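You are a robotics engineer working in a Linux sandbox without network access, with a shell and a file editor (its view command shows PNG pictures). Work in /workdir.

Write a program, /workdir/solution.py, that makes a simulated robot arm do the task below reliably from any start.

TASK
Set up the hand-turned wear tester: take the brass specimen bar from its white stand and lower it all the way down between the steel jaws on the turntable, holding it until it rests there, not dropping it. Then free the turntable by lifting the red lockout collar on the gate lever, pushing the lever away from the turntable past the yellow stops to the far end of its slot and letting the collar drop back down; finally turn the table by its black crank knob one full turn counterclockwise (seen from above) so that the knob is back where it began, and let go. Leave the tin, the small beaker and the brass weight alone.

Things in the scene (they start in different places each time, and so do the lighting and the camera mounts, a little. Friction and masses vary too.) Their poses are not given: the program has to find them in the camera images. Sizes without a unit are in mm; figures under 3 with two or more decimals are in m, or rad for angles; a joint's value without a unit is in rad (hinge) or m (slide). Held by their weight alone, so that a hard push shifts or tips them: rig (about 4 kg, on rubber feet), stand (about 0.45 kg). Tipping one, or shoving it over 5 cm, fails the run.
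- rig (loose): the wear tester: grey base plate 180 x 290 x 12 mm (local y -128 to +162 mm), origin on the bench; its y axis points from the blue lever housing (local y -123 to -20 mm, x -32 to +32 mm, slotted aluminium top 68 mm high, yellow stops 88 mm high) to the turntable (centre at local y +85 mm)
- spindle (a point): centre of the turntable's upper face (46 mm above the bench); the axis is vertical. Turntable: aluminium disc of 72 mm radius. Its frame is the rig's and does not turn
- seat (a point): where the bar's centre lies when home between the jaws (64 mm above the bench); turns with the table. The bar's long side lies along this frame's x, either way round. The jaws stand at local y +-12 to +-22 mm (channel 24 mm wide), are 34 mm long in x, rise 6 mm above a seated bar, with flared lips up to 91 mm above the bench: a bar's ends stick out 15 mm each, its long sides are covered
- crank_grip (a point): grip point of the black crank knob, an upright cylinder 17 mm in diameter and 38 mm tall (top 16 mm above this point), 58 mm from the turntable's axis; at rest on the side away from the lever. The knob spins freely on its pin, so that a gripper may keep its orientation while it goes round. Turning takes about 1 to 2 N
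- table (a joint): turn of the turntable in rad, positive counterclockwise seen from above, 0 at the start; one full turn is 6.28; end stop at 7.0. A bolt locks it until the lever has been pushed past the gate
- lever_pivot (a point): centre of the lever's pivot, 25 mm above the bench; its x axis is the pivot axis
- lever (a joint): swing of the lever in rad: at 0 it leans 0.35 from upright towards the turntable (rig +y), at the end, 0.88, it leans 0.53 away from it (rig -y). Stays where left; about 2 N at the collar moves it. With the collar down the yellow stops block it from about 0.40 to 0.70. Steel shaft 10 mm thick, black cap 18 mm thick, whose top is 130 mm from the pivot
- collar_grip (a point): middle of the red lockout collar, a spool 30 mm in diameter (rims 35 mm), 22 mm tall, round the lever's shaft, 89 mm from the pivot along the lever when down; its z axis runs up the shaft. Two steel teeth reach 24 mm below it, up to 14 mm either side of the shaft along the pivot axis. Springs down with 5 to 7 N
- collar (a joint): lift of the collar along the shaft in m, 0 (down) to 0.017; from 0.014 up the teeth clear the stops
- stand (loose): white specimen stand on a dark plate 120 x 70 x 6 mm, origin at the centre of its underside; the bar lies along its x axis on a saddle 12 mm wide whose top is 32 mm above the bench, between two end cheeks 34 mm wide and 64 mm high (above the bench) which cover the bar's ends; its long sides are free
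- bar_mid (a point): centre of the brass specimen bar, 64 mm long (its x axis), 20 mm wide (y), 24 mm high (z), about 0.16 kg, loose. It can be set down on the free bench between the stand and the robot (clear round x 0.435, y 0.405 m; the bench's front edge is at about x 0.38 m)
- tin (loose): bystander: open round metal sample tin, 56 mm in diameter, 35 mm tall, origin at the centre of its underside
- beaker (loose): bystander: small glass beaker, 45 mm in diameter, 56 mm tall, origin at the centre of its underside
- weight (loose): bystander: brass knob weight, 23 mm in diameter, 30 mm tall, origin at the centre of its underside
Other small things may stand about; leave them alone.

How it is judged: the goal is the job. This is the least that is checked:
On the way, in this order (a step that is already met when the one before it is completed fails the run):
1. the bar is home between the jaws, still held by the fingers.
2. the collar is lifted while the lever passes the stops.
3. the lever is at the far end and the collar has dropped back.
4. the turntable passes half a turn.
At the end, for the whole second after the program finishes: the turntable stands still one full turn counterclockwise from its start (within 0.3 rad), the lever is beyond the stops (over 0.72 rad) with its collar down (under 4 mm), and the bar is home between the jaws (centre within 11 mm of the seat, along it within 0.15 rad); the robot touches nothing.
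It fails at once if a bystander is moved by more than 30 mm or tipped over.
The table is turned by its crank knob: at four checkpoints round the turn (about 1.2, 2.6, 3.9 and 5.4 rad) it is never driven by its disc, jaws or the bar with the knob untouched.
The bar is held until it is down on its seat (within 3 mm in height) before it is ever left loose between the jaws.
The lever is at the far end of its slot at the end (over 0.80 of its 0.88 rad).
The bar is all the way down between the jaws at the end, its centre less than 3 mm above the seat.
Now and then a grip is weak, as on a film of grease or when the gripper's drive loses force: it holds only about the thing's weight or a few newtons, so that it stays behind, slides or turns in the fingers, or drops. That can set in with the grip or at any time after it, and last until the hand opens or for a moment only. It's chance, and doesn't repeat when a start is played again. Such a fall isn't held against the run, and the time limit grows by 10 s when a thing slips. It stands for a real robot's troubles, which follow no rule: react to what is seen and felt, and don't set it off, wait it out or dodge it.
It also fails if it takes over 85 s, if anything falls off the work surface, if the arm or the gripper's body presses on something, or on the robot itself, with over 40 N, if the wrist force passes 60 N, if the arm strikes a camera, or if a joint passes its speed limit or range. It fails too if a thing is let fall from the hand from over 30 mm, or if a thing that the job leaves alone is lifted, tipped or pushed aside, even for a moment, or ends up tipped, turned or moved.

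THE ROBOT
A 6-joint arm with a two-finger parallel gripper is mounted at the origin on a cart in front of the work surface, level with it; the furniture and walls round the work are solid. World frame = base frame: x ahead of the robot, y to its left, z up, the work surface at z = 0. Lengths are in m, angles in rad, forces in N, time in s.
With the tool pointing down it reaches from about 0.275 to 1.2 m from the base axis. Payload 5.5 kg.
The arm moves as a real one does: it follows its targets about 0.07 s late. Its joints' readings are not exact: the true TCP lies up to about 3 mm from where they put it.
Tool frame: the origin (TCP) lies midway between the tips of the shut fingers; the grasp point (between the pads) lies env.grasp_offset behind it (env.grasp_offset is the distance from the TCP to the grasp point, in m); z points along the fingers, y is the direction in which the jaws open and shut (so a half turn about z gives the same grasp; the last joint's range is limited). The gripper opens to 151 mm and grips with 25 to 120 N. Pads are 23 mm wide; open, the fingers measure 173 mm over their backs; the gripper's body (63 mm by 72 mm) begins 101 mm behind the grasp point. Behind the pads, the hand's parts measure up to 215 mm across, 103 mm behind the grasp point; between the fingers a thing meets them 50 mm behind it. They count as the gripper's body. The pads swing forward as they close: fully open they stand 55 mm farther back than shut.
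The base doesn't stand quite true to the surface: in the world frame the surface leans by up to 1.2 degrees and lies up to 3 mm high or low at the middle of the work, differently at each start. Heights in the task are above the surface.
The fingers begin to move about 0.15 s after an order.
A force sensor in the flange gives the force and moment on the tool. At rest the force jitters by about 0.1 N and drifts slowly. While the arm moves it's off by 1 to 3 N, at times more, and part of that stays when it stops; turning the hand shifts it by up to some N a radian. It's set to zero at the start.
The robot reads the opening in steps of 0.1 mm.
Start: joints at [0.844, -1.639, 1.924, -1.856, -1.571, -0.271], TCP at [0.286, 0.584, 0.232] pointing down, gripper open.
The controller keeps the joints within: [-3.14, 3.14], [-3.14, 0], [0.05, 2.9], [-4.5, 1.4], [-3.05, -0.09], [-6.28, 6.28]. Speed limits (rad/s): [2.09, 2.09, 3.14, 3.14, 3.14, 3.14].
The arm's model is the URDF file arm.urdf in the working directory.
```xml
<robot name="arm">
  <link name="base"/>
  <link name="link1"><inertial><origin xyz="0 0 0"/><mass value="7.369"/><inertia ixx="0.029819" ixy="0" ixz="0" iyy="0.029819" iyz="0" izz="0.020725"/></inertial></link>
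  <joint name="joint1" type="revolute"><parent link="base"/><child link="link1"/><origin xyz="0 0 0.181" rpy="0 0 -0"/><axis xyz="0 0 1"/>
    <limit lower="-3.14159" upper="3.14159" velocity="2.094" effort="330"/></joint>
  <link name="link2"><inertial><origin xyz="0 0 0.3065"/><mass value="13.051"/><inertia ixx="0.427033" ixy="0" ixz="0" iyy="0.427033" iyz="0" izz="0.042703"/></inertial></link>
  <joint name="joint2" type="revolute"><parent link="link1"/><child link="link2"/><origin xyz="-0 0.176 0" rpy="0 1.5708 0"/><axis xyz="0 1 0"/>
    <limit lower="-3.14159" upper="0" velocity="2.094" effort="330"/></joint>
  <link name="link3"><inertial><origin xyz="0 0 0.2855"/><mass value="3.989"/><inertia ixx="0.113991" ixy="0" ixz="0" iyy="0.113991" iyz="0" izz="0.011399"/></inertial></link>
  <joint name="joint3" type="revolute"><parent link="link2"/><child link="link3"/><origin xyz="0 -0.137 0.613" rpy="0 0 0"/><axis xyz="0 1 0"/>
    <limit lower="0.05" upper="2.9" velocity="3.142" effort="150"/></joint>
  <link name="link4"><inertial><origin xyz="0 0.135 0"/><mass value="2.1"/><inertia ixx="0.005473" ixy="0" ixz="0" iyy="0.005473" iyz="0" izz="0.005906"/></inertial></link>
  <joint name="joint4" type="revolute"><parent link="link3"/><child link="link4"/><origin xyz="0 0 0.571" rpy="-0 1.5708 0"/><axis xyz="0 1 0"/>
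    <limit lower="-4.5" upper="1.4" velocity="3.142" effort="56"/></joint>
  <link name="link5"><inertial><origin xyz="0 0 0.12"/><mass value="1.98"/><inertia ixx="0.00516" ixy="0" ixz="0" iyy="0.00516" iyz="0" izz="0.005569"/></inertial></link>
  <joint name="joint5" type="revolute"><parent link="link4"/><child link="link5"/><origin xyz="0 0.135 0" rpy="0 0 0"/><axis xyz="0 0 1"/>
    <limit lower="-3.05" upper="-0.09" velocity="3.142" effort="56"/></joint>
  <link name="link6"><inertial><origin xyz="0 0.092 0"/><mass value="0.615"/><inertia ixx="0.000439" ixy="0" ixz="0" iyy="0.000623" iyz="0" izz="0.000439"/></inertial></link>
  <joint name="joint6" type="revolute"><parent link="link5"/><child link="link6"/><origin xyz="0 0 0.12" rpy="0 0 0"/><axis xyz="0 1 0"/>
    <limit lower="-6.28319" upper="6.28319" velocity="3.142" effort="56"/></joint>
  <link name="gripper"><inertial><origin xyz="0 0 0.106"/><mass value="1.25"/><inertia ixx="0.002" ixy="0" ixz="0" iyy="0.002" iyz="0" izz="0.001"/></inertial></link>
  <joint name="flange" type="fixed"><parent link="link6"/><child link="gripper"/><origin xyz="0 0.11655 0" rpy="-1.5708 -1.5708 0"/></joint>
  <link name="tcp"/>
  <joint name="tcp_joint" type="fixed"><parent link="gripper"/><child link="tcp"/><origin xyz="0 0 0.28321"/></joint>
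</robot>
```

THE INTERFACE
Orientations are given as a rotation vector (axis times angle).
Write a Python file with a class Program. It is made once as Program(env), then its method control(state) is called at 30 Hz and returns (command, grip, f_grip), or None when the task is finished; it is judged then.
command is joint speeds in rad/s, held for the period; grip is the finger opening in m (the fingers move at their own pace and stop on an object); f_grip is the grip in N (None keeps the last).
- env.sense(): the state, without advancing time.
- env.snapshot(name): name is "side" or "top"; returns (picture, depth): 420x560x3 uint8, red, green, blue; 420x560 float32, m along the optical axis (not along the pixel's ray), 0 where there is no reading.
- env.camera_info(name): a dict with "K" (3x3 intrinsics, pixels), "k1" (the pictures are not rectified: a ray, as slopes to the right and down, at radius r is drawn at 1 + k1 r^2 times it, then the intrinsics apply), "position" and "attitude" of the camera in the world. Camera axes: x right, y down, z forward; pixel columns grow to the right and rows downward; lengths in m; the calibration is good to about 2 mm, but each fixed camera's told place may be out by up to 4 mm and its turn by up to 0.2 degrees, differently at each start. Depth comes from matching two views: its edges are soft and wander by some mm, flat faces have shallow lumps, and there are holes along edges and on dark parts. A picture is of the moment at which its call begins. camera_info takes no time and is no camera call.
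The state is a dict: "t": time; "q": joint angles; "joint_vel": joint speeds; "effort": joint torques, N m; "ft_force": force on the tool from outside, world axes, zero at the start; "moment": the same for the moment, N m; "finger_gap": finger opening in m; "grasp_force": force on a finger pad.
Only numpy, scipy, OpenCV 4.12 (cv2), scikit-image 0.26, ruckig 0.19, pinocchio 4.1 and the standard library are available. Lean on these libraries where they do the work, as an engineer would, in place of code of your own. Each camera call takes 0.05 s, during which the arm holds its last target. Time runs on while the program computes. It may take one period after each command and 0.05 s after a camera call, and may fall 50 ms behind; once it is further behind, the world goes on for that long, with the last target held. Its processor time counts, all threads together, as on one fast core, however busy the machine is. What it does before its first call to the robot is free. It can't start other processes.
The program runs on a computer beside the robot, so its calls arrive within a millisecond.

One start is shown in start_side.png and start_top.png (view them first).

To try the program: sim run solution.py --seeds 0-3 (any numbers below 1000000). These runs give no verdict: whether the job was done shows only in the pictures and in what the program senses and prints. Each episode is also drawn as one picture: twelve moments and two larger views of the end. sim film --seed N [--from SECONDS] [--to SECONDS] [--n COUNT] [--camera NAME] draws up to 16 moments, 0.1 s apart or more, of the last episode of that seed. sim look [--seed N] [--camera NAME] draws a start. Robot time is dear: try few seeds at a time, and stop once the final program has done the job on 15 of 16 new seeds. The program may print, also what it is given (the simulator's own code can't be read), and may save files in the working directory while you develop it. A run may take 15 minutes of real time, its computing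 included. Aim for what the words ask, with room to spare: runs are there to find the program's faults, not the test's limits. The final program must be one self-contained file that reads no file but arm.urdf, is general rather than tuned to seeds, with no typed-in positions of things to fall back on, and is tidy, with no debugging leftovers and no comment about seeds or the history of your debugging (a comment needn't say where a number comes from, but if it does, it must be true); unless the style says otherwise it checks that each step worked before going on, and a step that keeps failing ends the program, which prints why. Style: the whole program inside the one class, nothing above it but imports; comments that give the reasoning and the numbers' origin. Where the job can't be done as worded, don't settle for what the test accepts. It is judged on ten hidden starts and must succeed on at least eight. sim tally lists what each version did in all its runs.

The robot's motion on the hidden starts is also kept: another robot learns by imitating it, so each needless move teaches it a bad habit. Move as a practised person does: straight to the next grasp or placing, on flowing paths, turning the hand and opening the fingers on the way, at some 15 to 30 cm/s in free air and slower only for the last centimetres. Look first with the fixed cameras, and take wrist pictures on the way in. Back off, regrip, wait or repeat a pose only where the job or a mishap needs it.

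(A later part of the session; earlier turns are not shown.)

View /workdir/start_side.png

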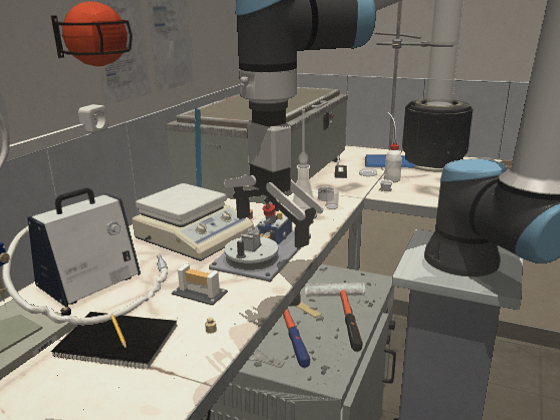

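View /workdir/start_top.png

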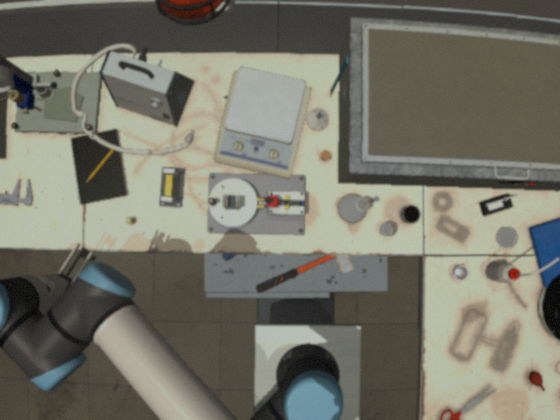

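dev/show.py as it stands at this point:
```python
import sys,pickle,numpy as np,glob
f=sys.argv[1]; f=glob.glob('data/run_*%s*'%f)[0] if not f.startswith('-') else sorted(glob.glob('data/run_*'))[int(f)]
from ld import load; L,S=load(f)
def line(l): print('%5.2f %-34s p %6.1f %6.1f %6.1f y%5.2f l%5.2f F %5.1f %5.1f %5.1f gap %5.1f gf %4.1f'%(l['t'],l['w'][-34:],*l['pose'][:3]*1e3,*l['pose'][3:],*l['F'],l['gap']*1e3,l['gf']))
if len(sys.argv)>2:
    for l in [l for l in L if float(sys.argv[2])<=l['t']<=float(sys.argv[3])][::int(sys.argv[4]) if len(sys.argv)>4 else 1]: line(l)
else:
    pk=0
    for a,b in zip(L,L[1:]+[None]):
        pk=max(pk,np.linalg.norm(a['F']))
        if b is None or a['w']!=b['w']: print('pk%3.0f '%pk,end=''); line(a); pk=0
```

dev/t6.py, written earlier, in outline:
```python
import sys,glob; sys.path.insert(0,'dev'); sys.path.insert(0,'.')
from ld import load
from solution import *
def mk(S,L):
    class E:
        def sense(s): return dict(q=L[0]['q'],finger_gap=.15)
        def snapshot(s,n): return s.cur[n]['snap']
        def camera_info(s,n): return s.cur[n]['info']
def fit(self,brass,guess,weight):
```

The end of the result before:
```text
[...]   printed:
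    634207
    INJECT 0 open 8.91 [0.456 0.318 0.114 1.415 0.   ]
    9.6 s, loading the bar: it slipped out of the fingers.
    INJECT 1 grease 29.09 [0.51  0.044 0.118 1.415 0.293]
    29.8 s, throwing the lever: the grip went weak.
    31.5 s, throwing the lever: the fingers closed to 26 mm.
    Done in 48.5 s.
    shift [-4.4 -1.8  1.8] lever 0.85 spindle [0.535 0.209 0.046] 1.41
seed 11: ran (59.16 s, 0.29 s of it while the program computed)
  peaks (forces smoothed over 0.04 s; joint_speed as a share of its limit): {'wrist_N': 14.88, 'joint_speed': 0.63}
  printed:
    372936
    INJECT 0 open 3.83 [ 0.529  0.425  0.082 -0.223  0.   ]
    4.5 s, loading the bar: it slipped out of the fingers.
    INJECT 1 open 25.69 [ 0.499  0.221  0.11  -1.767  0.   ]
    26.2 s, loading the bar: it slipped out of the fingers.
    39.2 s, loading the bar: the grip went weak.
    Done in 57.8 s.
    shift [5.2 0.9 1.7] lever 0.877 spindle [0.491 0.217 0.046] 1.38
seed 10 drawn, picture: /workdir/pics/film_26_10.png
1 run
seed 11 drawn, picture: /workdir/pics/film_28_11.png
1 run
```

```bash
cd /workdir; python3 dev/show.py 438053|sed -n 7,40p; echo; python3 dev/show.py 634207 | sed -n 8,70p; echo;  python3 dev/show.py 372936 | sed -n 3,55p
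```

View /workdir/pics/film_28_11.png

```text
pk 10  8.11 load_bar/close                     p  419.5  384.9    2.9 y 1.43 l 0.00 F  -0.6  -0.3   5.8 gap  62.6 gf 42.0
pk  6 10.96 load_bar/press_home/carry/follow   p  519.2  202.3   67.6 y 1.43 l 0.00 F  -2.3   1.7   4.1 gap  61.3 gf  1.7
pk  8 10.99 _bar/press_home/carry/follow/brake p  519.2  202.3   67.6 y 1.43 l 0.00 F  -2.1   1.6   7.6 gap  58.9 gf  3.4
pk 21 11.22 release                            p  519.2  202.3   67.6 y 1.43 l 0.00 F  -0.1   0.7   0.9 gap  65.1 gf  0.0
pk 11 11.93 load_bar/reach/follow              p  519.3  202.3   54.9 y 1.43 l 0.00 F   0.8  -0.2   3.0 gap  84.7 gf  2.6
pk 36 12.79 load_bar/close                     p  509.9  203.7   54.9 y 1.43 l 0.00 F -18.7   3.9   0.6 gap  55.5 gf 19.3
pk 17 13.03 release                            p  509.9  203.7   54.9 y 1.43 l 0.00 F   1.5  -0.2  -4.5 gap  61.9 gf  0.0
pk  3 16.14 look_for_bar/follow                p  284.8  581.6  235.9 y 1.12 l 0.00 F  -0.5   1.1  -0.2 gap  77.6 gf  0.0
pk  3 19.93 load_bar/reach/follow              p  519.3  202.3   54.9 y 1.43 l 0.00 F   0.5  -0.5   0.4 gap  90.0 gf  0.0
pk  9 20.56 load_bar/close                     p  519.2  202.3   54.9 y 1.43 l 0.00 F  -1.2  -0.3   5.9 gap  62.6 gf 41.8
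pk  6 20.59 load_bar/press_home/carry/follow   p  519.2  202.3   54.9 y 1.43 l 0.00 F  -0.9  -0.1   6.3 gap  62.6 gf 41.8
pk  6 20.66 d_bar/press_home/carry/follow/halt p  519.2  202.3   54.9 y 1.43 l 0.00 F  -1.1  -0.2   6.1 gap  62.6 gf 41.8
pk  6 20.89 load_bar/press_home/release        p  519.2  202.3   54.9 y 1.43 l 0.00 F  -0.3  -0.0   0.4 gap  69.0 gf  0.0
pk  3 22.46 throw_lever/follow                 p  501.3   73.9  101.8 y 1.43 l 0.72 F   0.6   0.1  -0.5 gap  55.0 gf  0.0
pk 23 23.16 throw_lever/close                  p  504.8   73.4  101.8 y 1.43 l 0.72 F  -7.4   8.2  18.2 gap  31.7 gf 38.2
pk 21 24.43 throw_lever/lift_collar/follow     p  505.6   79.0  120.3 y 1.43 l 0.72 F   4.7  -2.5  -8.7 gap  31.4 gf 40.8
pk 18 24.49 hrow_lever/lift_collar/follow/halt p  505.6   78.8  119.9 y 1.43 l 0.72 F   6.9  -5.2 -15.7 gap  31.3 gf 41.6
pk 20 24.93 throw_lever/swing_lever/follow     p  503.6   61.9  122.1 y 1.43 l 0.54 F   3.6  -2.1 -19.3 gap  31.3 gf 40.0
pk 17 24.99 hrow_lever/swing_lever/follow/halt p  504.1   66.1  122.1 y 1.43 l 0.59 F  -3.5 -16.2   4.0 gap  31.3 gf 40.0
pk 24 25.23 release                            p  504.1   66.1  122.1 y 1.43 l 0.59 F  -1.0  -0.1  -0.6 gap  36.7 gf  0.0
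pk  1 25.82 throw_lever/follow                 p  503.4   63.3  103.2 y 1.43 l 0.59 F  -0.0  -0.2  -0.2 gap  55.0 gf  0.0
pk  9 26.52 throw_lever/close                  p  503.4   63.3  103.2 y 1.43 l 0.59 F  -1.4   3.7   7.1 gap  31.6 gf 39.4
pk 10 27.66 throw_lever/lift_collar/follow     p  503.8   66.1  121.5 y 1.43 l 0.59 F   5.5  -0.2  -8.6 gap  31.5 gf 40.8
pk 17 27.73 hrow_lever/lift_collar/follow/halt p  503.8   66.1  121.1 y 1.43 l 0.59 F   7.2  -1.7 -15.2 gap  31.4 gf 41.5
pk 14 30.02 throw_lever/swing_lever/follow     p  495.7    1.9  101.3 y 1.43 l-0.16 F   2.3  11.2  -2.6 gap  31.4 gf 42.7
pk 14 30.09 hrow_lever/swing_lever/follow/halt p  495.7    2.5  101.7 y 1.43 l-0.15 F   1.9  14.1   0.3 gap  31.4 gf 42.9
pk 17 30.32 throw_lever/release                p  495.7    2.5  101.7 y 1.43 l-0.15 F   1.1   1.1  -0.1 gap  37.8 gf  0.0
pk  3 32.48 turn_table/reach/follow            p  527.3  259.8   67.2 y 1.43 l 0.00 F  -0.4  -0.3   0.2 gap  40.0 gf  0.0
pk  7 33.14 turn_table/close                   p  527.3  259.8   67.2 y 1.43 l 0.00 F  -1.1  -1.0   5.6 gap  14.7 gf 29.6
pk  9 37.21 turn_table/follow                  p  528.8  259.6   67.2 y 1.43 l 0.00 F   1.1   2.0   4.1 gap  14.6 gf 30.7
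pk  6 37.44 turn_table/release                 p  528.8  259.6   67.2 y 1.43 l 0.00 F   0.1  -0.0   0.0 gap  21.0 gf  0.0
pk  2 38.27 turn_table/follow                  p  528.8  259.6  127.2 y 1.43 l 0.00 F  -0.4   0.4  -0.0 gap  40.0 gf  0.0

pk  5  9.38 load_bar/press_home/carry/follow   p  518.0  226.4  119.1 y 1.41 l 0.00 F   0.0   0.0   0.0 gap  61.3 gf  0.0
pk  3  9.57 _bar/press_home/carry/follow/brake p  527.9  211.9  117.8 y 1.41 l 0.00 F   1.2  -1.2  -0.4 gap  58.6 gf  0.0
pk  1  9.81 release                            p  527.9  211.9  117.8 y 1.41 l 0.00 F  -0.2   0.8   0.6 gap  65.0 gf  0.0
pk  3 12.69 look_for_bar/follow                p  283.4  585.9  224.1 y 1.11 l 0.00 F   0.2   0.1  -0.6 gap  84.7 gf  0.0
pk  3 16.27 ad_bar/bring_to_bench/reach/follow p  477.9  331.0    9.1 y-0.09 l 0.00 F  -0.3   0.0  -0.1 gap  34.0 gf  0.0
pk  7 16.98 load_bar/bring_to_bench/close      p  477.9  331.0    9.1 y-0.09 l 0.00 F  -0.1  -0.2   4.0 gap  18.5 gf 25.0
pk  4 18.68 ing_to_bench/set_down/carry/follow p  420.5  363.2    9.0 y-0.16 l 0.00 F   1.4  -1.2  -0.1 gap  18.4 gf 24.9
pk 10 18.74 o_bench/set_down/carry/follow/halt p  420.5  363.2    9.5 y-0.16 l 0.00 F  -0.4  -1.9   9.7 gap  18.4 gf 26.3
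pk  2 18.98 ar/bring_to_bench/set_down/release p  420.5  363.2    9.5 y-0.16 l 0.00 F   1.2  -1.1   1.0 gap  24.8 gf  0.0
pk  2 20.21 load_bar/turn_round_bar/follow     p  420.5  363.2    1.0 y 1.41 l 0.00 F   0.2  -0.0   0.6 gap  90.0 gf  0.0
pk  9 20.84 load_bar/close                     p  420.5  363.2    1.0 y 1.41 l 0.00 F  -0.7  -0.1   5.1 gap  62.6 gf 42.1
pk  6 24.29 load_bar/press_home/carry/follow   p  531.0  207.5   53.2 y 1.41 l 0.00 F  -0.4   0.3   0.9 gap  62.6 gf 43.2
pk 11 24.36 d_bar/press_home/carry/follow/halt p  531.0  207.5   53.7 y 1.41 l 0.00 F  -2.2   0.4  11.3 gap  62.6 gf 44.0
pk  4 24.59 load_bar/press_home/release        p  531.0  207.5   53.7 y 1.41 l 0.00 F  -0.6   0.5   1.8 gap  69.0 gf  0.0
pk  3 26.16 throw_lever/follow                 p  510.7   78.5  100.2 y 1.41 l 0.71 F   0.5   0.0  -1.2 gap  55.0 gf  0.0
pk 24 26.86 throw_lever/close                  p  515.0   77.8  100.2 y 1.41 l 0.71 F  -8.5   9.0  18.7 gap  31.8 gf 38.1
pk 21 28.12 throw_lever/lift_collar/follow     p  515.8   83.2  118.7 y 1.41 l 0.71 F   3.4  -0.8  -8.3 gap  31.5 gf 40.8
pk 16 28.19 hrow_lever/lift_collar/follow/halt p  515.8   83.1  118.3 y 1.41 l 0.71 F   4.9  -3.5 -14.9 gap  31.5 gf 41.5
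pk 21 29.73 throw_lever/swing_lever/follow     p  505.6   14.5  107.1 y 1.41 l-0.05 F  -0.8  -1.6  -0.7 gap  31.5 gf 40.0
pk  2 29.76 row_lever/swing_lever/follow/brake p  505.6   14.5  107.1 y 1.41 l-0.05 F  -1.4  -1.8  -0.1 gap  30.2 gf  0.0
pk  2 29.99 release                            p  505.6   14.5  107.1 y 1.41 l-0.05 F  -0.8   0.4   0.4 gap  34.2 gf  0.0
pk  1 30.59 throw_lever/follow                 p  506.5   23.7   89.8 y 1.41 l-0.05 F   0.0  -0.3  -0.1 gap  55.0 gf  0.0
pk  1 31.46 throw_lever/close                  p  506.5   23.7   89.8 y 1.41 l-0.05 F  -0.2   0.0   0.3 gap  26.0 gf  0.0
pk  0 31.69 release                            p  506.5   23.7   89.8 y 1.41 l-0.05 F  -0.2  -0.2   0.3 gap  32.3 gf  0.0
pk  3 34.12 look_for_lever/follow              p  435.0  405.0  180.0 y 1.41 l 0.00 F  -0.2   0.1   0.1 gap  55.0 gf  0.0
pk  2 37.04 throw_lever/follow                 p  510.1   46.7   99.6 y 1.41 l 0.29 F   0.4  -0.0   0.0 gap  55.0 gf  0.0
pk  6 37.74 throw_lever/close                  p  510.1   46.7   99.6 y 1.41 l 0.29 F  -0.5   1.6   4.6 gap  31.8 gf 39.5
pk 15 39.21 throw_lever/lift_collar/follow     p  509.9   45.6  107.6 y 1.41 l 0.29 F   7.2  -0.3 -13.0 gap  31.7 gf 41.3
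pk 20 39.27 hrow_lever/lift_collar/follow/halt p  510.0   45.7  107.2 y 1.41 l 0.29 F   9.2   0.0 -18.2 gap  31.7 gf 41.8
pk 18 40.27 throw_lever/swing_lever/follow     p  506.7   18.4   94.9 y 1.41 l-0.08 F   3.7   9.8  -5.5 gap  31.7 gf 43.0
pk 13 40.34 hrow_lever/swing_lever/follow/halt p  506.8   18.9   95.2 y 1.41 l-0.07 F   1.9  13.0  -0.9 gap  31.7 gf 43.6
pk 18 40.58 throw_lever/release                p  506.8   18.9   95.2 y 1.41 l-0.07 F   0.4   0.4  -0.3 gap  38.0 gf  0.0
pk  3 42.73 turn_table/reach/follow            p  540.0  264.7   65.3 y 1.41 l 0.00 F  -0.5  -0.3  -0.5 gap  40.0 gf  0.0
pk  8 43.36 turn_table/close                   p  540.0  264.7   65.3 y 1.41 l 0.00 F  -0.4  -1.0   5.2 gap  14.9 gf 29.5
pk  9 47.42 turn_table/follow                  p  541.5  264.5   65.3 y 1.41 l 0.00 F   1.9  -0.3   3.5 gap  14.8 gf 30.7
pk  7 47.66 turn_table/release                 p  541.5  264.5   65.3 y 1.41 l 0.00 F   0.3   0.2   0.3 gap  21.1 gf  0.0
pk  2 48.49 turn_table/follow                  p  541.5  264.5  125.3 y 1.41 l 0.00 F  -0.1   0.0  -0.3 gap  40.0 gf  0.0

pk  0  4.30 ing_to_bench/set_down/carry/follow p  446.5  389.6   88.7 y-0.19 l 0.00 F   0.0   0.0   0.0 gap  17.1 gf  0.0
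pk  3  4.47 _bench/set_down/carry/follow/brake p  436.8  385.5   85.1 y-0.19 l 0.00 F  -0.3   0.3   1.4 gap  14.4 gf  0.0
pk  3  4.70 release                            p  436.8  385.5   85.1 y-0.19 l 0.00 F   1.5   0.5   1.7 gap  20.8 gf  0.0
pk  3  5.40 look_for_bar/follow                p  436.8  385.5  150.0 y-0.19 l 0.00 F  -0.6  -0.1   0.8 gap  40.5 gf  0.0
pk  2  8.61 ad_bar/bring_to_bench/reach/follow p  500.3  334.5    1.0 y-1.56 l 0.00 F   0.1   0.1  -0.6 gap  76.0 gf  0.0
pk 11  9.21 load_bar/bring_to_bench/close      p  499.9  334.5    1.0 y-1.56 l 0.00 F   1.2  -0.7   2.2 gap  63.0 gf 26.5
pk  4 11.04 ing_to_bench/set_down/carry/follow p  436.0  385.2    0.9 y-1.76 l 0.00 F   0.9  -1.8  -0.3 gap  63.0 gf 27.3
pk 10 11.11 o_bench/set_down/carry/follow/halt p  436.0  385.2    1.4 y-1.76 l 0.00 F  -1.4  -2.1   9.4 gap  63.0 gf 28.2
pk  2 11.34 ar/bring_to_bench/set_down/release p  436.0  385.2    1.4 y-1.76 l 0.00 F   0.7  -1.6   1.3 gap  69.4 gf  0.0
pk  3 14.01 ad_bar/bring_to_bench/reach/follow p  436.0  385.2    9.1 y-3.33 l 0.00 F  -0.1   0.3  -0.7 gap  50.0 gf  0.0
pk  9 14.61 load_bar/bring_to_bench/close      p  436.0  385.2    9.1 y-3.33 l 0.00 F  -1.2  -0.0   5.2 gap  22.4 gf 25.0
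pk  5 15.94 ing_to_bench/set_down/carry/follow p  436.0  385.2    9.1 y-3.33 l 0.00 F   0.3  -0.3  -1.6 gap  22.4 gf 25.1
pk 10 16.01 o_bench/set_down/carry/follow/halt p  436.0  385.2    9.7 y-3.33 l 0.00 F  -2.2  -1.1   9.2 gap  22.4 gf 26.4
pk  2 16.24 ar/bring_to_bench/set_down/release p  436.0  385.2    9.7 y-3.33 l 0.00 F   0.3  -0.5   0.2 gap  28.6 gf  0.0
pk  2 18.34 roll_upright/turn_round_bar/follow p  436.6  388.5   10.4 y-1.76 l 0.79 F  -0.1  -0.1  -0.8 gap  90.0 gf  0.0
pk  8 19.01 load_bar/roll_upright/close        p  436.6  388.5   10.4 y-1.76 l 0.79 F  -1.3  -0.1   6.6 gap  61.8 gf 41.9
pk  7 21.94 roll_upright/set_down/carry/follow p  434.9  404.4   11.6 y-2.55 l-0.79 F  -1.7   0.8   0.3 gap  61.4 gf 47.9
pk 18 22.01 upright/set_down/carry/follow/halt p  434.9  404.4   12.4 y-2.55 l-0.79 F  -2.7   1.0  18.2 gap  61.4 gf 49.0
pk 10 22.24 _bar/roll_upright/set_down/release p  434.9  404.4   12.4 y-2.55 l-0.79 F  -1.7   0.3   1.6 gap  67.8 gf  0.0
pk  2 23.57 load_bar/turn_round_bar/follow     p  436.0  405.2    1.0 y-2.55 l 0.00 F   0.0   0.0  -0.4 gap  90.0 gf  0.0
pk 11 24.21 load_bar/close                     p  436.0  405.2    1.0 y-2.55 l 0.00 F  -0.6  -0.2   5.9 gap  62.6 gf 42.1
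pk  7 26.16 load_bar/press_home/carry/follow   p  499.6  219.6   87.3 y-1.76 l 0.00 F  -0.4   0.7   1.6 gap  61.2 gf  0.0
pk  2 26.19 _bar/press_home/carry/follow/brake p  499.6  219.6   87.3 y-1.76 l 0.00 F  -0.6   0.9   1.5 gap  58.9 gf  0.0
pk  2 26.43 release                            p  499.6  219.6   87.3 y-1.76 l 0.00 F  -0.9   0.5   1.6 gap  65.0 gf  0.0
pk  3 29.34 look_for_bar/follow                p  288.0  581.9  239.1 y-2.03 l 0.00 F  -0.4   0.8   0.0 gap  84.7 gf  0.0
pk  3 33.11 ad_bar/bring_to_bench/reach/follow p  531.4  210.3   61.1 y-3.31 l 0.00 F  -0.2  -0.3   0.2 gap  50.0 gf  0.0
pk  4 33.81 load_bar/bring_to_bench/close      p  531.4  210.3   61.1 y-3.31 l 0.00 F  -0.9  -0.3   3.0 gap  18.3 gf 25.3
pk  1 36.34 ing_to_bench/set_down/carry/follow p  447.8  382.9   13.8 y-3.33 l 0.00 F  -0.3   0.9   0.3 gap  18.3 gf 25.0
pk 20 36.41 o_bench/set_down/carry/follow/halt p  447.8  382.9   15.4 y-3.33 l 0.00 F  -4.9   0.3  19.5 gap  18.3 gf 27.5
pk  7 36.64 ar/bring_to_bench/set_down/release p  447.8  382.9   15.4 y-3.33 l 0.00 F  -0.1   0.9   1.9 gap  24.6 gf  0.0
pk  2 38.08 load_bar/turn_round_bar/follow     p  436.0  385.2    1.0 y-1.76 l 0.00 F  -0.2   0.5   0.4 gap  90.0 gf  0.0
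pk 10 38.71 load_bar/close                     p  436.0  385.2    1.0 y-1.76 l 0.00 F  -0.6  -0.6   7.1 gap  62.6 gf 41.9
pk  7 38.86 load_bar/press_home/carry/follow   p  436.1  384.9    1.6 y-1.76 l 0.00 F   0.4   0.3   4.4 gap  62.6 gf 42.1
pk  2 38.89 _bar/press_home/carry/follow/brake p  436.1  384.9    1.6 y-1.76 l 0.00 F   0.2  -0.5  -1.7 gap  63.3 gf 19.7
pk  2 39.12 load_bar/press_home/carry/follow   p  436.0  385.2    1.0 y-1.76 l 0.00 F  -0.1  -0.4   1.7 gap  63.6 gf 13.0
pk  2 39.33 release                            p  436.0  385.2    1.0 y-1.76 l 0.00 F   0.5  -0.0   0.4 gap  65.1 gf  0.0
pk  0 39.52 load_bar/reach/follow              p  436.0  385.2    1.0 y-1.76 l 0.00 F   0.2   0.1  -0.3 gap  84.6 gf  0.0
pk 10 40.16 load_bar/close                     p  435.6  385.2    1.0 y-1.76 l 0.00 F   1.3  -0.3   2.8 gap  62.6 gf 42.3
pk  5 43.61 load_bar/press_home/carry/follow   p  496.2  218.4   52.8 y-1.76 l 0.00 F  -0.6   0.3  -0.2 gap  62.6 gf 43.3
pk 11 43.67 d_bar/press_home/carry/follow/halt p  496.2  218.4   53.3 y-1.76 l 0.00 F  -3.0   0.4  10.5 gap  62.6 gf 44.2
pk  3 43.91 load_bar/press_home/release        p  496.2  218.4   53.3 y-1.76 l 0.00 F  -0.8   0.8   1.7 gap  68.9 gf  0.0
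pk  3 45.48 throw_lever/follow                 p  472.8   92.7   99.5 y-1.76 l-0.75 F   0.1  -0.4  -1.0 gap  55.0 gf  0.0
pk 11 46.17 throw_lever/close                  p  472.2   92.8   99.5 y-1.76 l-0.75 F  -2.9   5.1   8.0 gap  31.6 gf 39.2
pk  9 47.34 throw_lever/lift_collar/follow     p  473.3   98.6  117.2 y-1.76 l-0.75 F   1.8  -3.3  -7.8 gap  31.4 gf 40.9
pk 16 47.41 hrow_lever/lift_collar/follow/halt p  473.3   98.5  116.8 y-1.76 l-0.75 F   3.7  -5.9 -14.9 gap  31.3 gf 41.7
pk 14 49.48 throw_lever/swing_lever/follow     p  459.2   23.9  101.9 y-1.76 l 0.11 F   0.3  10.3  -3.9 gap  31.3 gf 42.6
pk 12 49.54 hrow_lever/swing_lever/follow/halt p  459.3   24.4  102.3 y-1.76 l 0.10 F  -1.0  12.4  -0.4 gap  31.3 gf 43.0
pk 17 49.77 throw_lever/release                p  459.3   24.4  102.3 y-1.76 l 0.10 F  -0.1   1.4   0.3 gap  37.7 gf  0.0
pk  3 51.92 turn_table/reach/follow            p  507.6  275.0   65.3 y-1.76 l 0.00 F  -0.6   0.1  -0.4 gap  40.0 gf  0.0
pk  6 52.59 turn_table/close                   p  507.6  275.0   65.3 y-1.76 l 0.00 F  -0.8  -0.3   4.1 gap  14.8 gf 29.6
pk 11 56.66 turn_table/follow                  p  506.4  275.6   65.3 y-1.76 l 0.00 F   0.9  -2.5   3.8 gap  14.7 gf 30.2
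pk  6 56.89 turn_table/release                 p  506.4  275.6   65.3 y-1.76 l 0.00 F   0.4  -0.1   0.6 gap  21.1 gf  0.0
pk  2 57.73 turn_table/follow                  p  506.4  275.6  125.3 y-1.76 l 0.00 F  -0.3   1.2  -0.6 gap  40.0 gf  0.0
```

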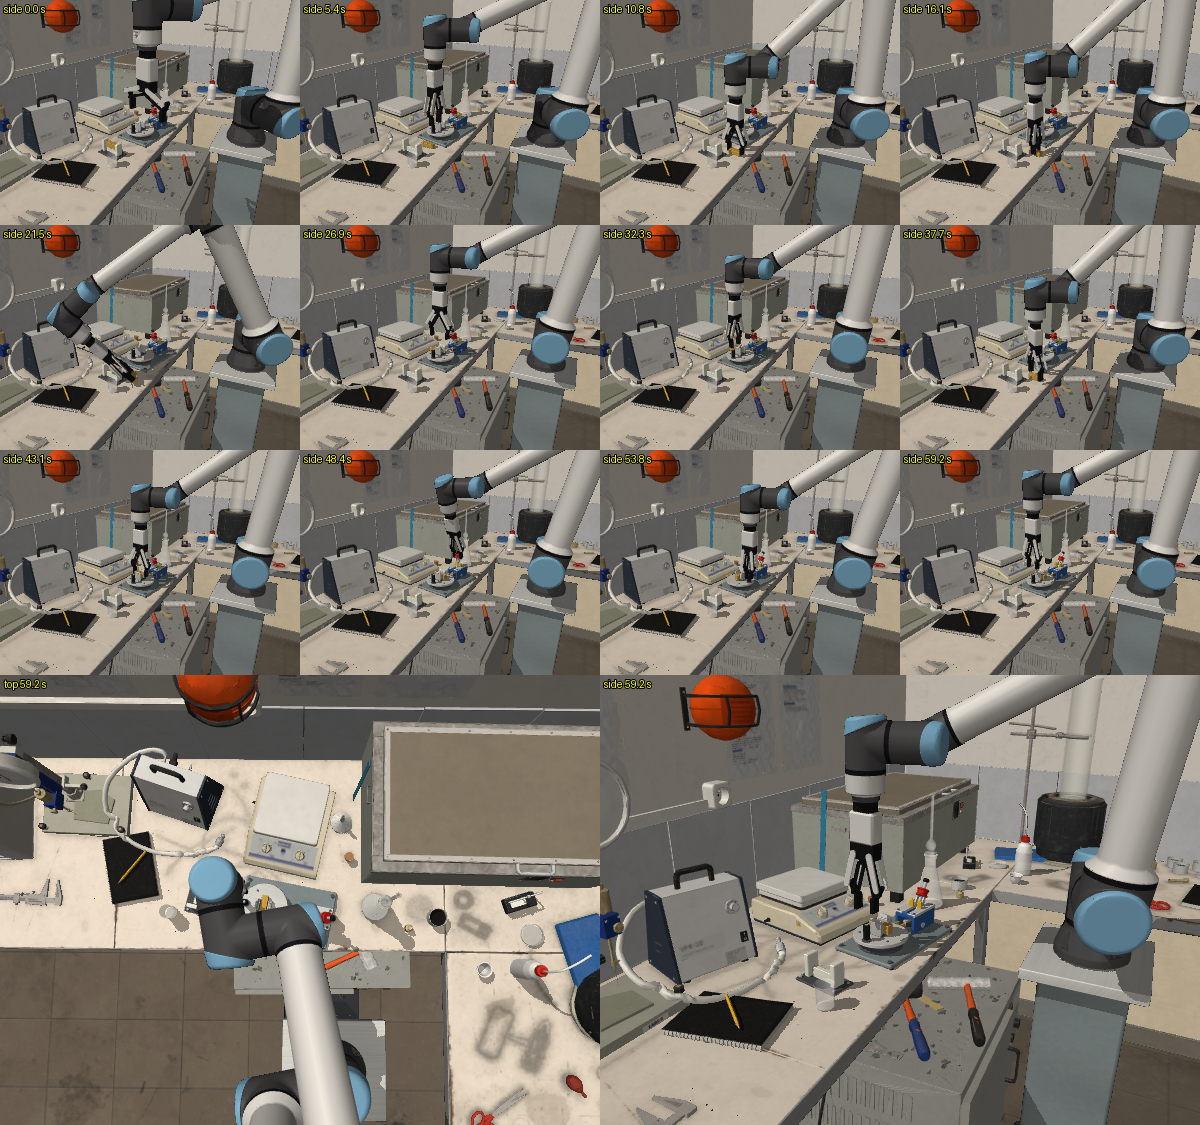

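```bash
cd /workdir; python3 dev/show.py 438053 10.7 12.85 2; sim film --seed 9 --from 10.5 --to 13.0 --n 12; cat > dev/t12.py <<'E'
import sys; sys.path.insert(0,'dev')
from t6 import *
O=[]
for t in sys.argv[1:]:
    L,S=load(glob.glob('data/run_*%s*'%t)[0]); p=mk(S,L); R=p.yawed(p.heading); pic,dep=S[0]['snap']; C=p.cloud('top',dep)
    r=(p.red_points(pic,C)-p.spindle)@R
    c=[l for l in L if l['w']=='throw_lever/close']; c=[l for l in c if l['t']<c[0]['t']+1]
    W=[l for l in L if 'swing' in l['w']]
    print(t,round(p.heading,3),p.spindle*1e3,'red lat',round(r[:,1].mean()*1e3,1),'centring',((c[-1]['pose']-c[0]['pose'])[:3]@R[:,1]*1e3).round(1),'first touch gap',[round(l['gap']*1e3,1) for l in c if l['gf']>.7][0])
    y,x=np.meshgrid(np.arange(-.23,.1,.0005),np.arange(-.11,.11,.0005))
    im=p.sample(pic,np.dstack([y,x,0*x+.012])@R.T+p.on_rig(0,0,0))[...,::-1].copy(); im[[40,400],::3]=(0,255,0); O.append(im)
cv2.imwrite('pics/o2.png',np.hstack(O[:3]))
E
python3 dev/t12.py 438053 634207 376291 372936 460349 111458 366514 062481 140036 940822 024693
```

View /workdir/pics/o2.png

```text
10.72 load_bar/press_home/carry/follow   p  519.3  202.3   73.4 y 1.43 l 0.00 F   0.1   0.6   0.9 gap  67.6 gf  0.0
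10.79 load_bar/press_home/carry/follow   p  519.3  202.3   71.8 y 1.43 l 0.00 F  -0.5   0.7   1.3 gap  67.6 gf  0.0
10.86 load_bar/press_home/carry/follow   p  519.3  202.3   70.1 y 1.43 l 0.00 F  -0.1   0.8   1.8 gap  67.6 gf  0.0
10.93 load_bar/press_home/carry/follow   p  519.3  202.3   68.4 y 1.43 l 0.00 F   0.2   0.8   1.2 gap  66.1 gf  0.0
10.99 _bar/press_home/carry/follow/brake p  519.2  202.3   67.6 y 1.43 l 0.00 F  -2.1   1.6   7.6 gap  58.9 gf  3.4
11.06 release                            p  519.2  202.3   67.6 y 1.43 l 0.00 F  -9.1   2.0  18.0 gap  58.8 gf  9.7
11.12 release                            p  519.2  202.3   67.6 y 1.43 l 0.00 F  -9.4   1.5  19.1 gap  58.8 gf 10.0
11.19 release                            p  519.2  202.3   67.6 y 1.43 l 0.00 F  -0.4   0.7   6.4 gap  60.3 gf  2.2
11.26 load_bar/reach/follow              p  519.2  202.3   67.6 y 1.43 l 0.00 F   0.0   0.0   0.0 gap  70.5 gf  0.5
11.32 load_bar/reach/follow              p  519.2  202.3   66.9 y 1.43 l 0.00 F   2.2  -0.1  -1.6 gap  81.1 gf  0.0
11.39 load_bar/reach/follow              p  519.2  202.3   65.5 y 1.43 l 0.00 F   2.4  -0.4  -1.4 gap  84.6 gf  0.0
11.46 load_bar/reach/follow              p  519.2  202.3   63.8 y 1.43 l 0.00 F   2.6  -0.1  -1.3 gap  84.7 gf  0.0
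11.53 load_bar/reach/follow              p  519.2  202.3   62.2 y 1.43 l 0.00 F   1.3  -0.4  -0.5 gap  84.7 gf  0.5
11.59 load_bar/reach/follow              p  519.3  202.3   60.5 y 1.43 l 0.00 F   0.9  -0.2  -0.7 gap  84.7 gf  0.7
11.66 load_bar/reach/follow              p  519.3  202.3   58.8 y 1.43 l 0.00 F   0.5  -0.2  -0.8 gap  84.7 gf  0.9
11.72 load_bar/reach/follow              p  519.3  202.3   57.2 y 1.43 l 0.00 F   0.3   0.2  -0.5 gap  84.7 gf  1.1
11.79 load_bar/reach/follow              p  519.3  202.3   55.7 y 1.43 l 0.00 F  -0.5   0.8   2.1 gap  84.7 gf  2.5
11.86 load_bar/reach/follow              p  519.3  202.3   55.0 y 1.43 l 0.00 F  -0.7   0.4  11.3 gap  84.7 gf  6.6
11.93 load_bar/reach/follow              p  519.3  202.3   54.9 y 1.43 l 0.00 F   0.8  -0.2   3.0 gap  84.7 gf  2.6
11.99 load_bar/close                     p  519.3  202.3   54.9 y 1.43 l 0.00 F  -0.0  -0.2   0.1 gap  84.7 gf  2.4
12.06 load_bar/close                     p  519.3  202.3   54.9 y 1.43 l 0.00 F  -0.1  -0.2  -0.1 gap  84.7 gf  2.4
12.12 load_bar/close                     p  519.3  202.3   54.9 y 1.43 l 0.00 F  -1.0   0.2   1.7 gap  83.2 gf  3.3
12.19 load_bar/close                     p  517.4  202.6   54.9 y 1.43 l 0.00 F -32.2   4.4  14.6 gap  73.3 gf 19.0
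12.26 load_bar/close                     p  515.7  202.8   54.9 y 1.43 l 0.00 F -21.4   3.5   5.5 gap  69.7 gf 12.9
12.32 load_bar/close                     p  514.3  203.0   54.9 y 1.43 l 0.00 F -17.7   3.5   3.8 gap  67.7 gf 10.7
12.39 load_bar/close                     p  513.0  203.2   54.9 y 1.43 l 0.00 F -16.3   3.7   3.2 gap  65.6 gf  9.9
12.46 load_bar/close                     p  511.7  203.4   54.9 y 1.43 l 0.00 F -15.7   3.1   2.4 gap  63.6 gf  9.3
12.53 load_bar/close                     p  511.4  203.4   54.9 y 1.43 l 0.00 F -15.1   2.5   1.3 gap  61.6 gf  8.7
12.59 load_bar/close                     p  511.1  203.5   54.9 y 1.43 l 0.00 F -18.0   3.4   2.6 gap  59.6 gf 10.6
12.66 load_bar/close                     p  510.7  203.5   54.9 y 1.43 l 0.00 F -22.4   4.2   3.3 gap  57.7 gf 12.8
12.72 load_bar/close                     p  510.3  203.6   54.9 y 1.43 l 0.00 F -23.5   4.7   5.2 gap  55.8 gf 18.3
12.79 load_bar/close                     p  509.9  203.7   54.9 y 1.43 l 0.00 F -18.7   3.9   0.6 gap  55.5 gf 19.3
picture: /workdir/pics/part_1_9.png
438053 1.432 [527.4 203.8  46. ] red lat -0.0 centring -3.6 first touch gap 41.5
634207 1.415 [535.4 209.2  46. ] red lat -0.0 centring -4.3 first touch gap 41.5
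376291 1.466 [522.5 231.9  46. ] red lat 0.2 centring -3.6 first touch gap 41.5
372936 1.382 [491.5 217.2  46. ] red lat 1.0 centring 0.6 first touch gap 35.3
460349 1.417 [494.  242.7  46. ] red lat 1.8 centring 1.2 first touch gap 36.4
111458 1.403 [505.5 212.   46. ] red lat 0.7 centring -1.1 first touch gap 36.4
366514 1.602 [476.4 206.4  46. ] red lat 1.5 centring -1.4 first touch gap 36.4
062481 1.385 [532.6 220.5  46. ] red lat 0.1 centring -0.4 first touch gap 34.4
140036 1.462 [517.2 235.7  46. ] red lat 1.4 centring -0.0 first touch gap 34.4
940822 1.526 [507.1 212.   46. ] red lat 1.6 centring -0.0 first touch gap 34.4
024693 1.683 [480.6 238.2  46. ] red lat 0.9 centring -1.0 first touch gap 36.4
```

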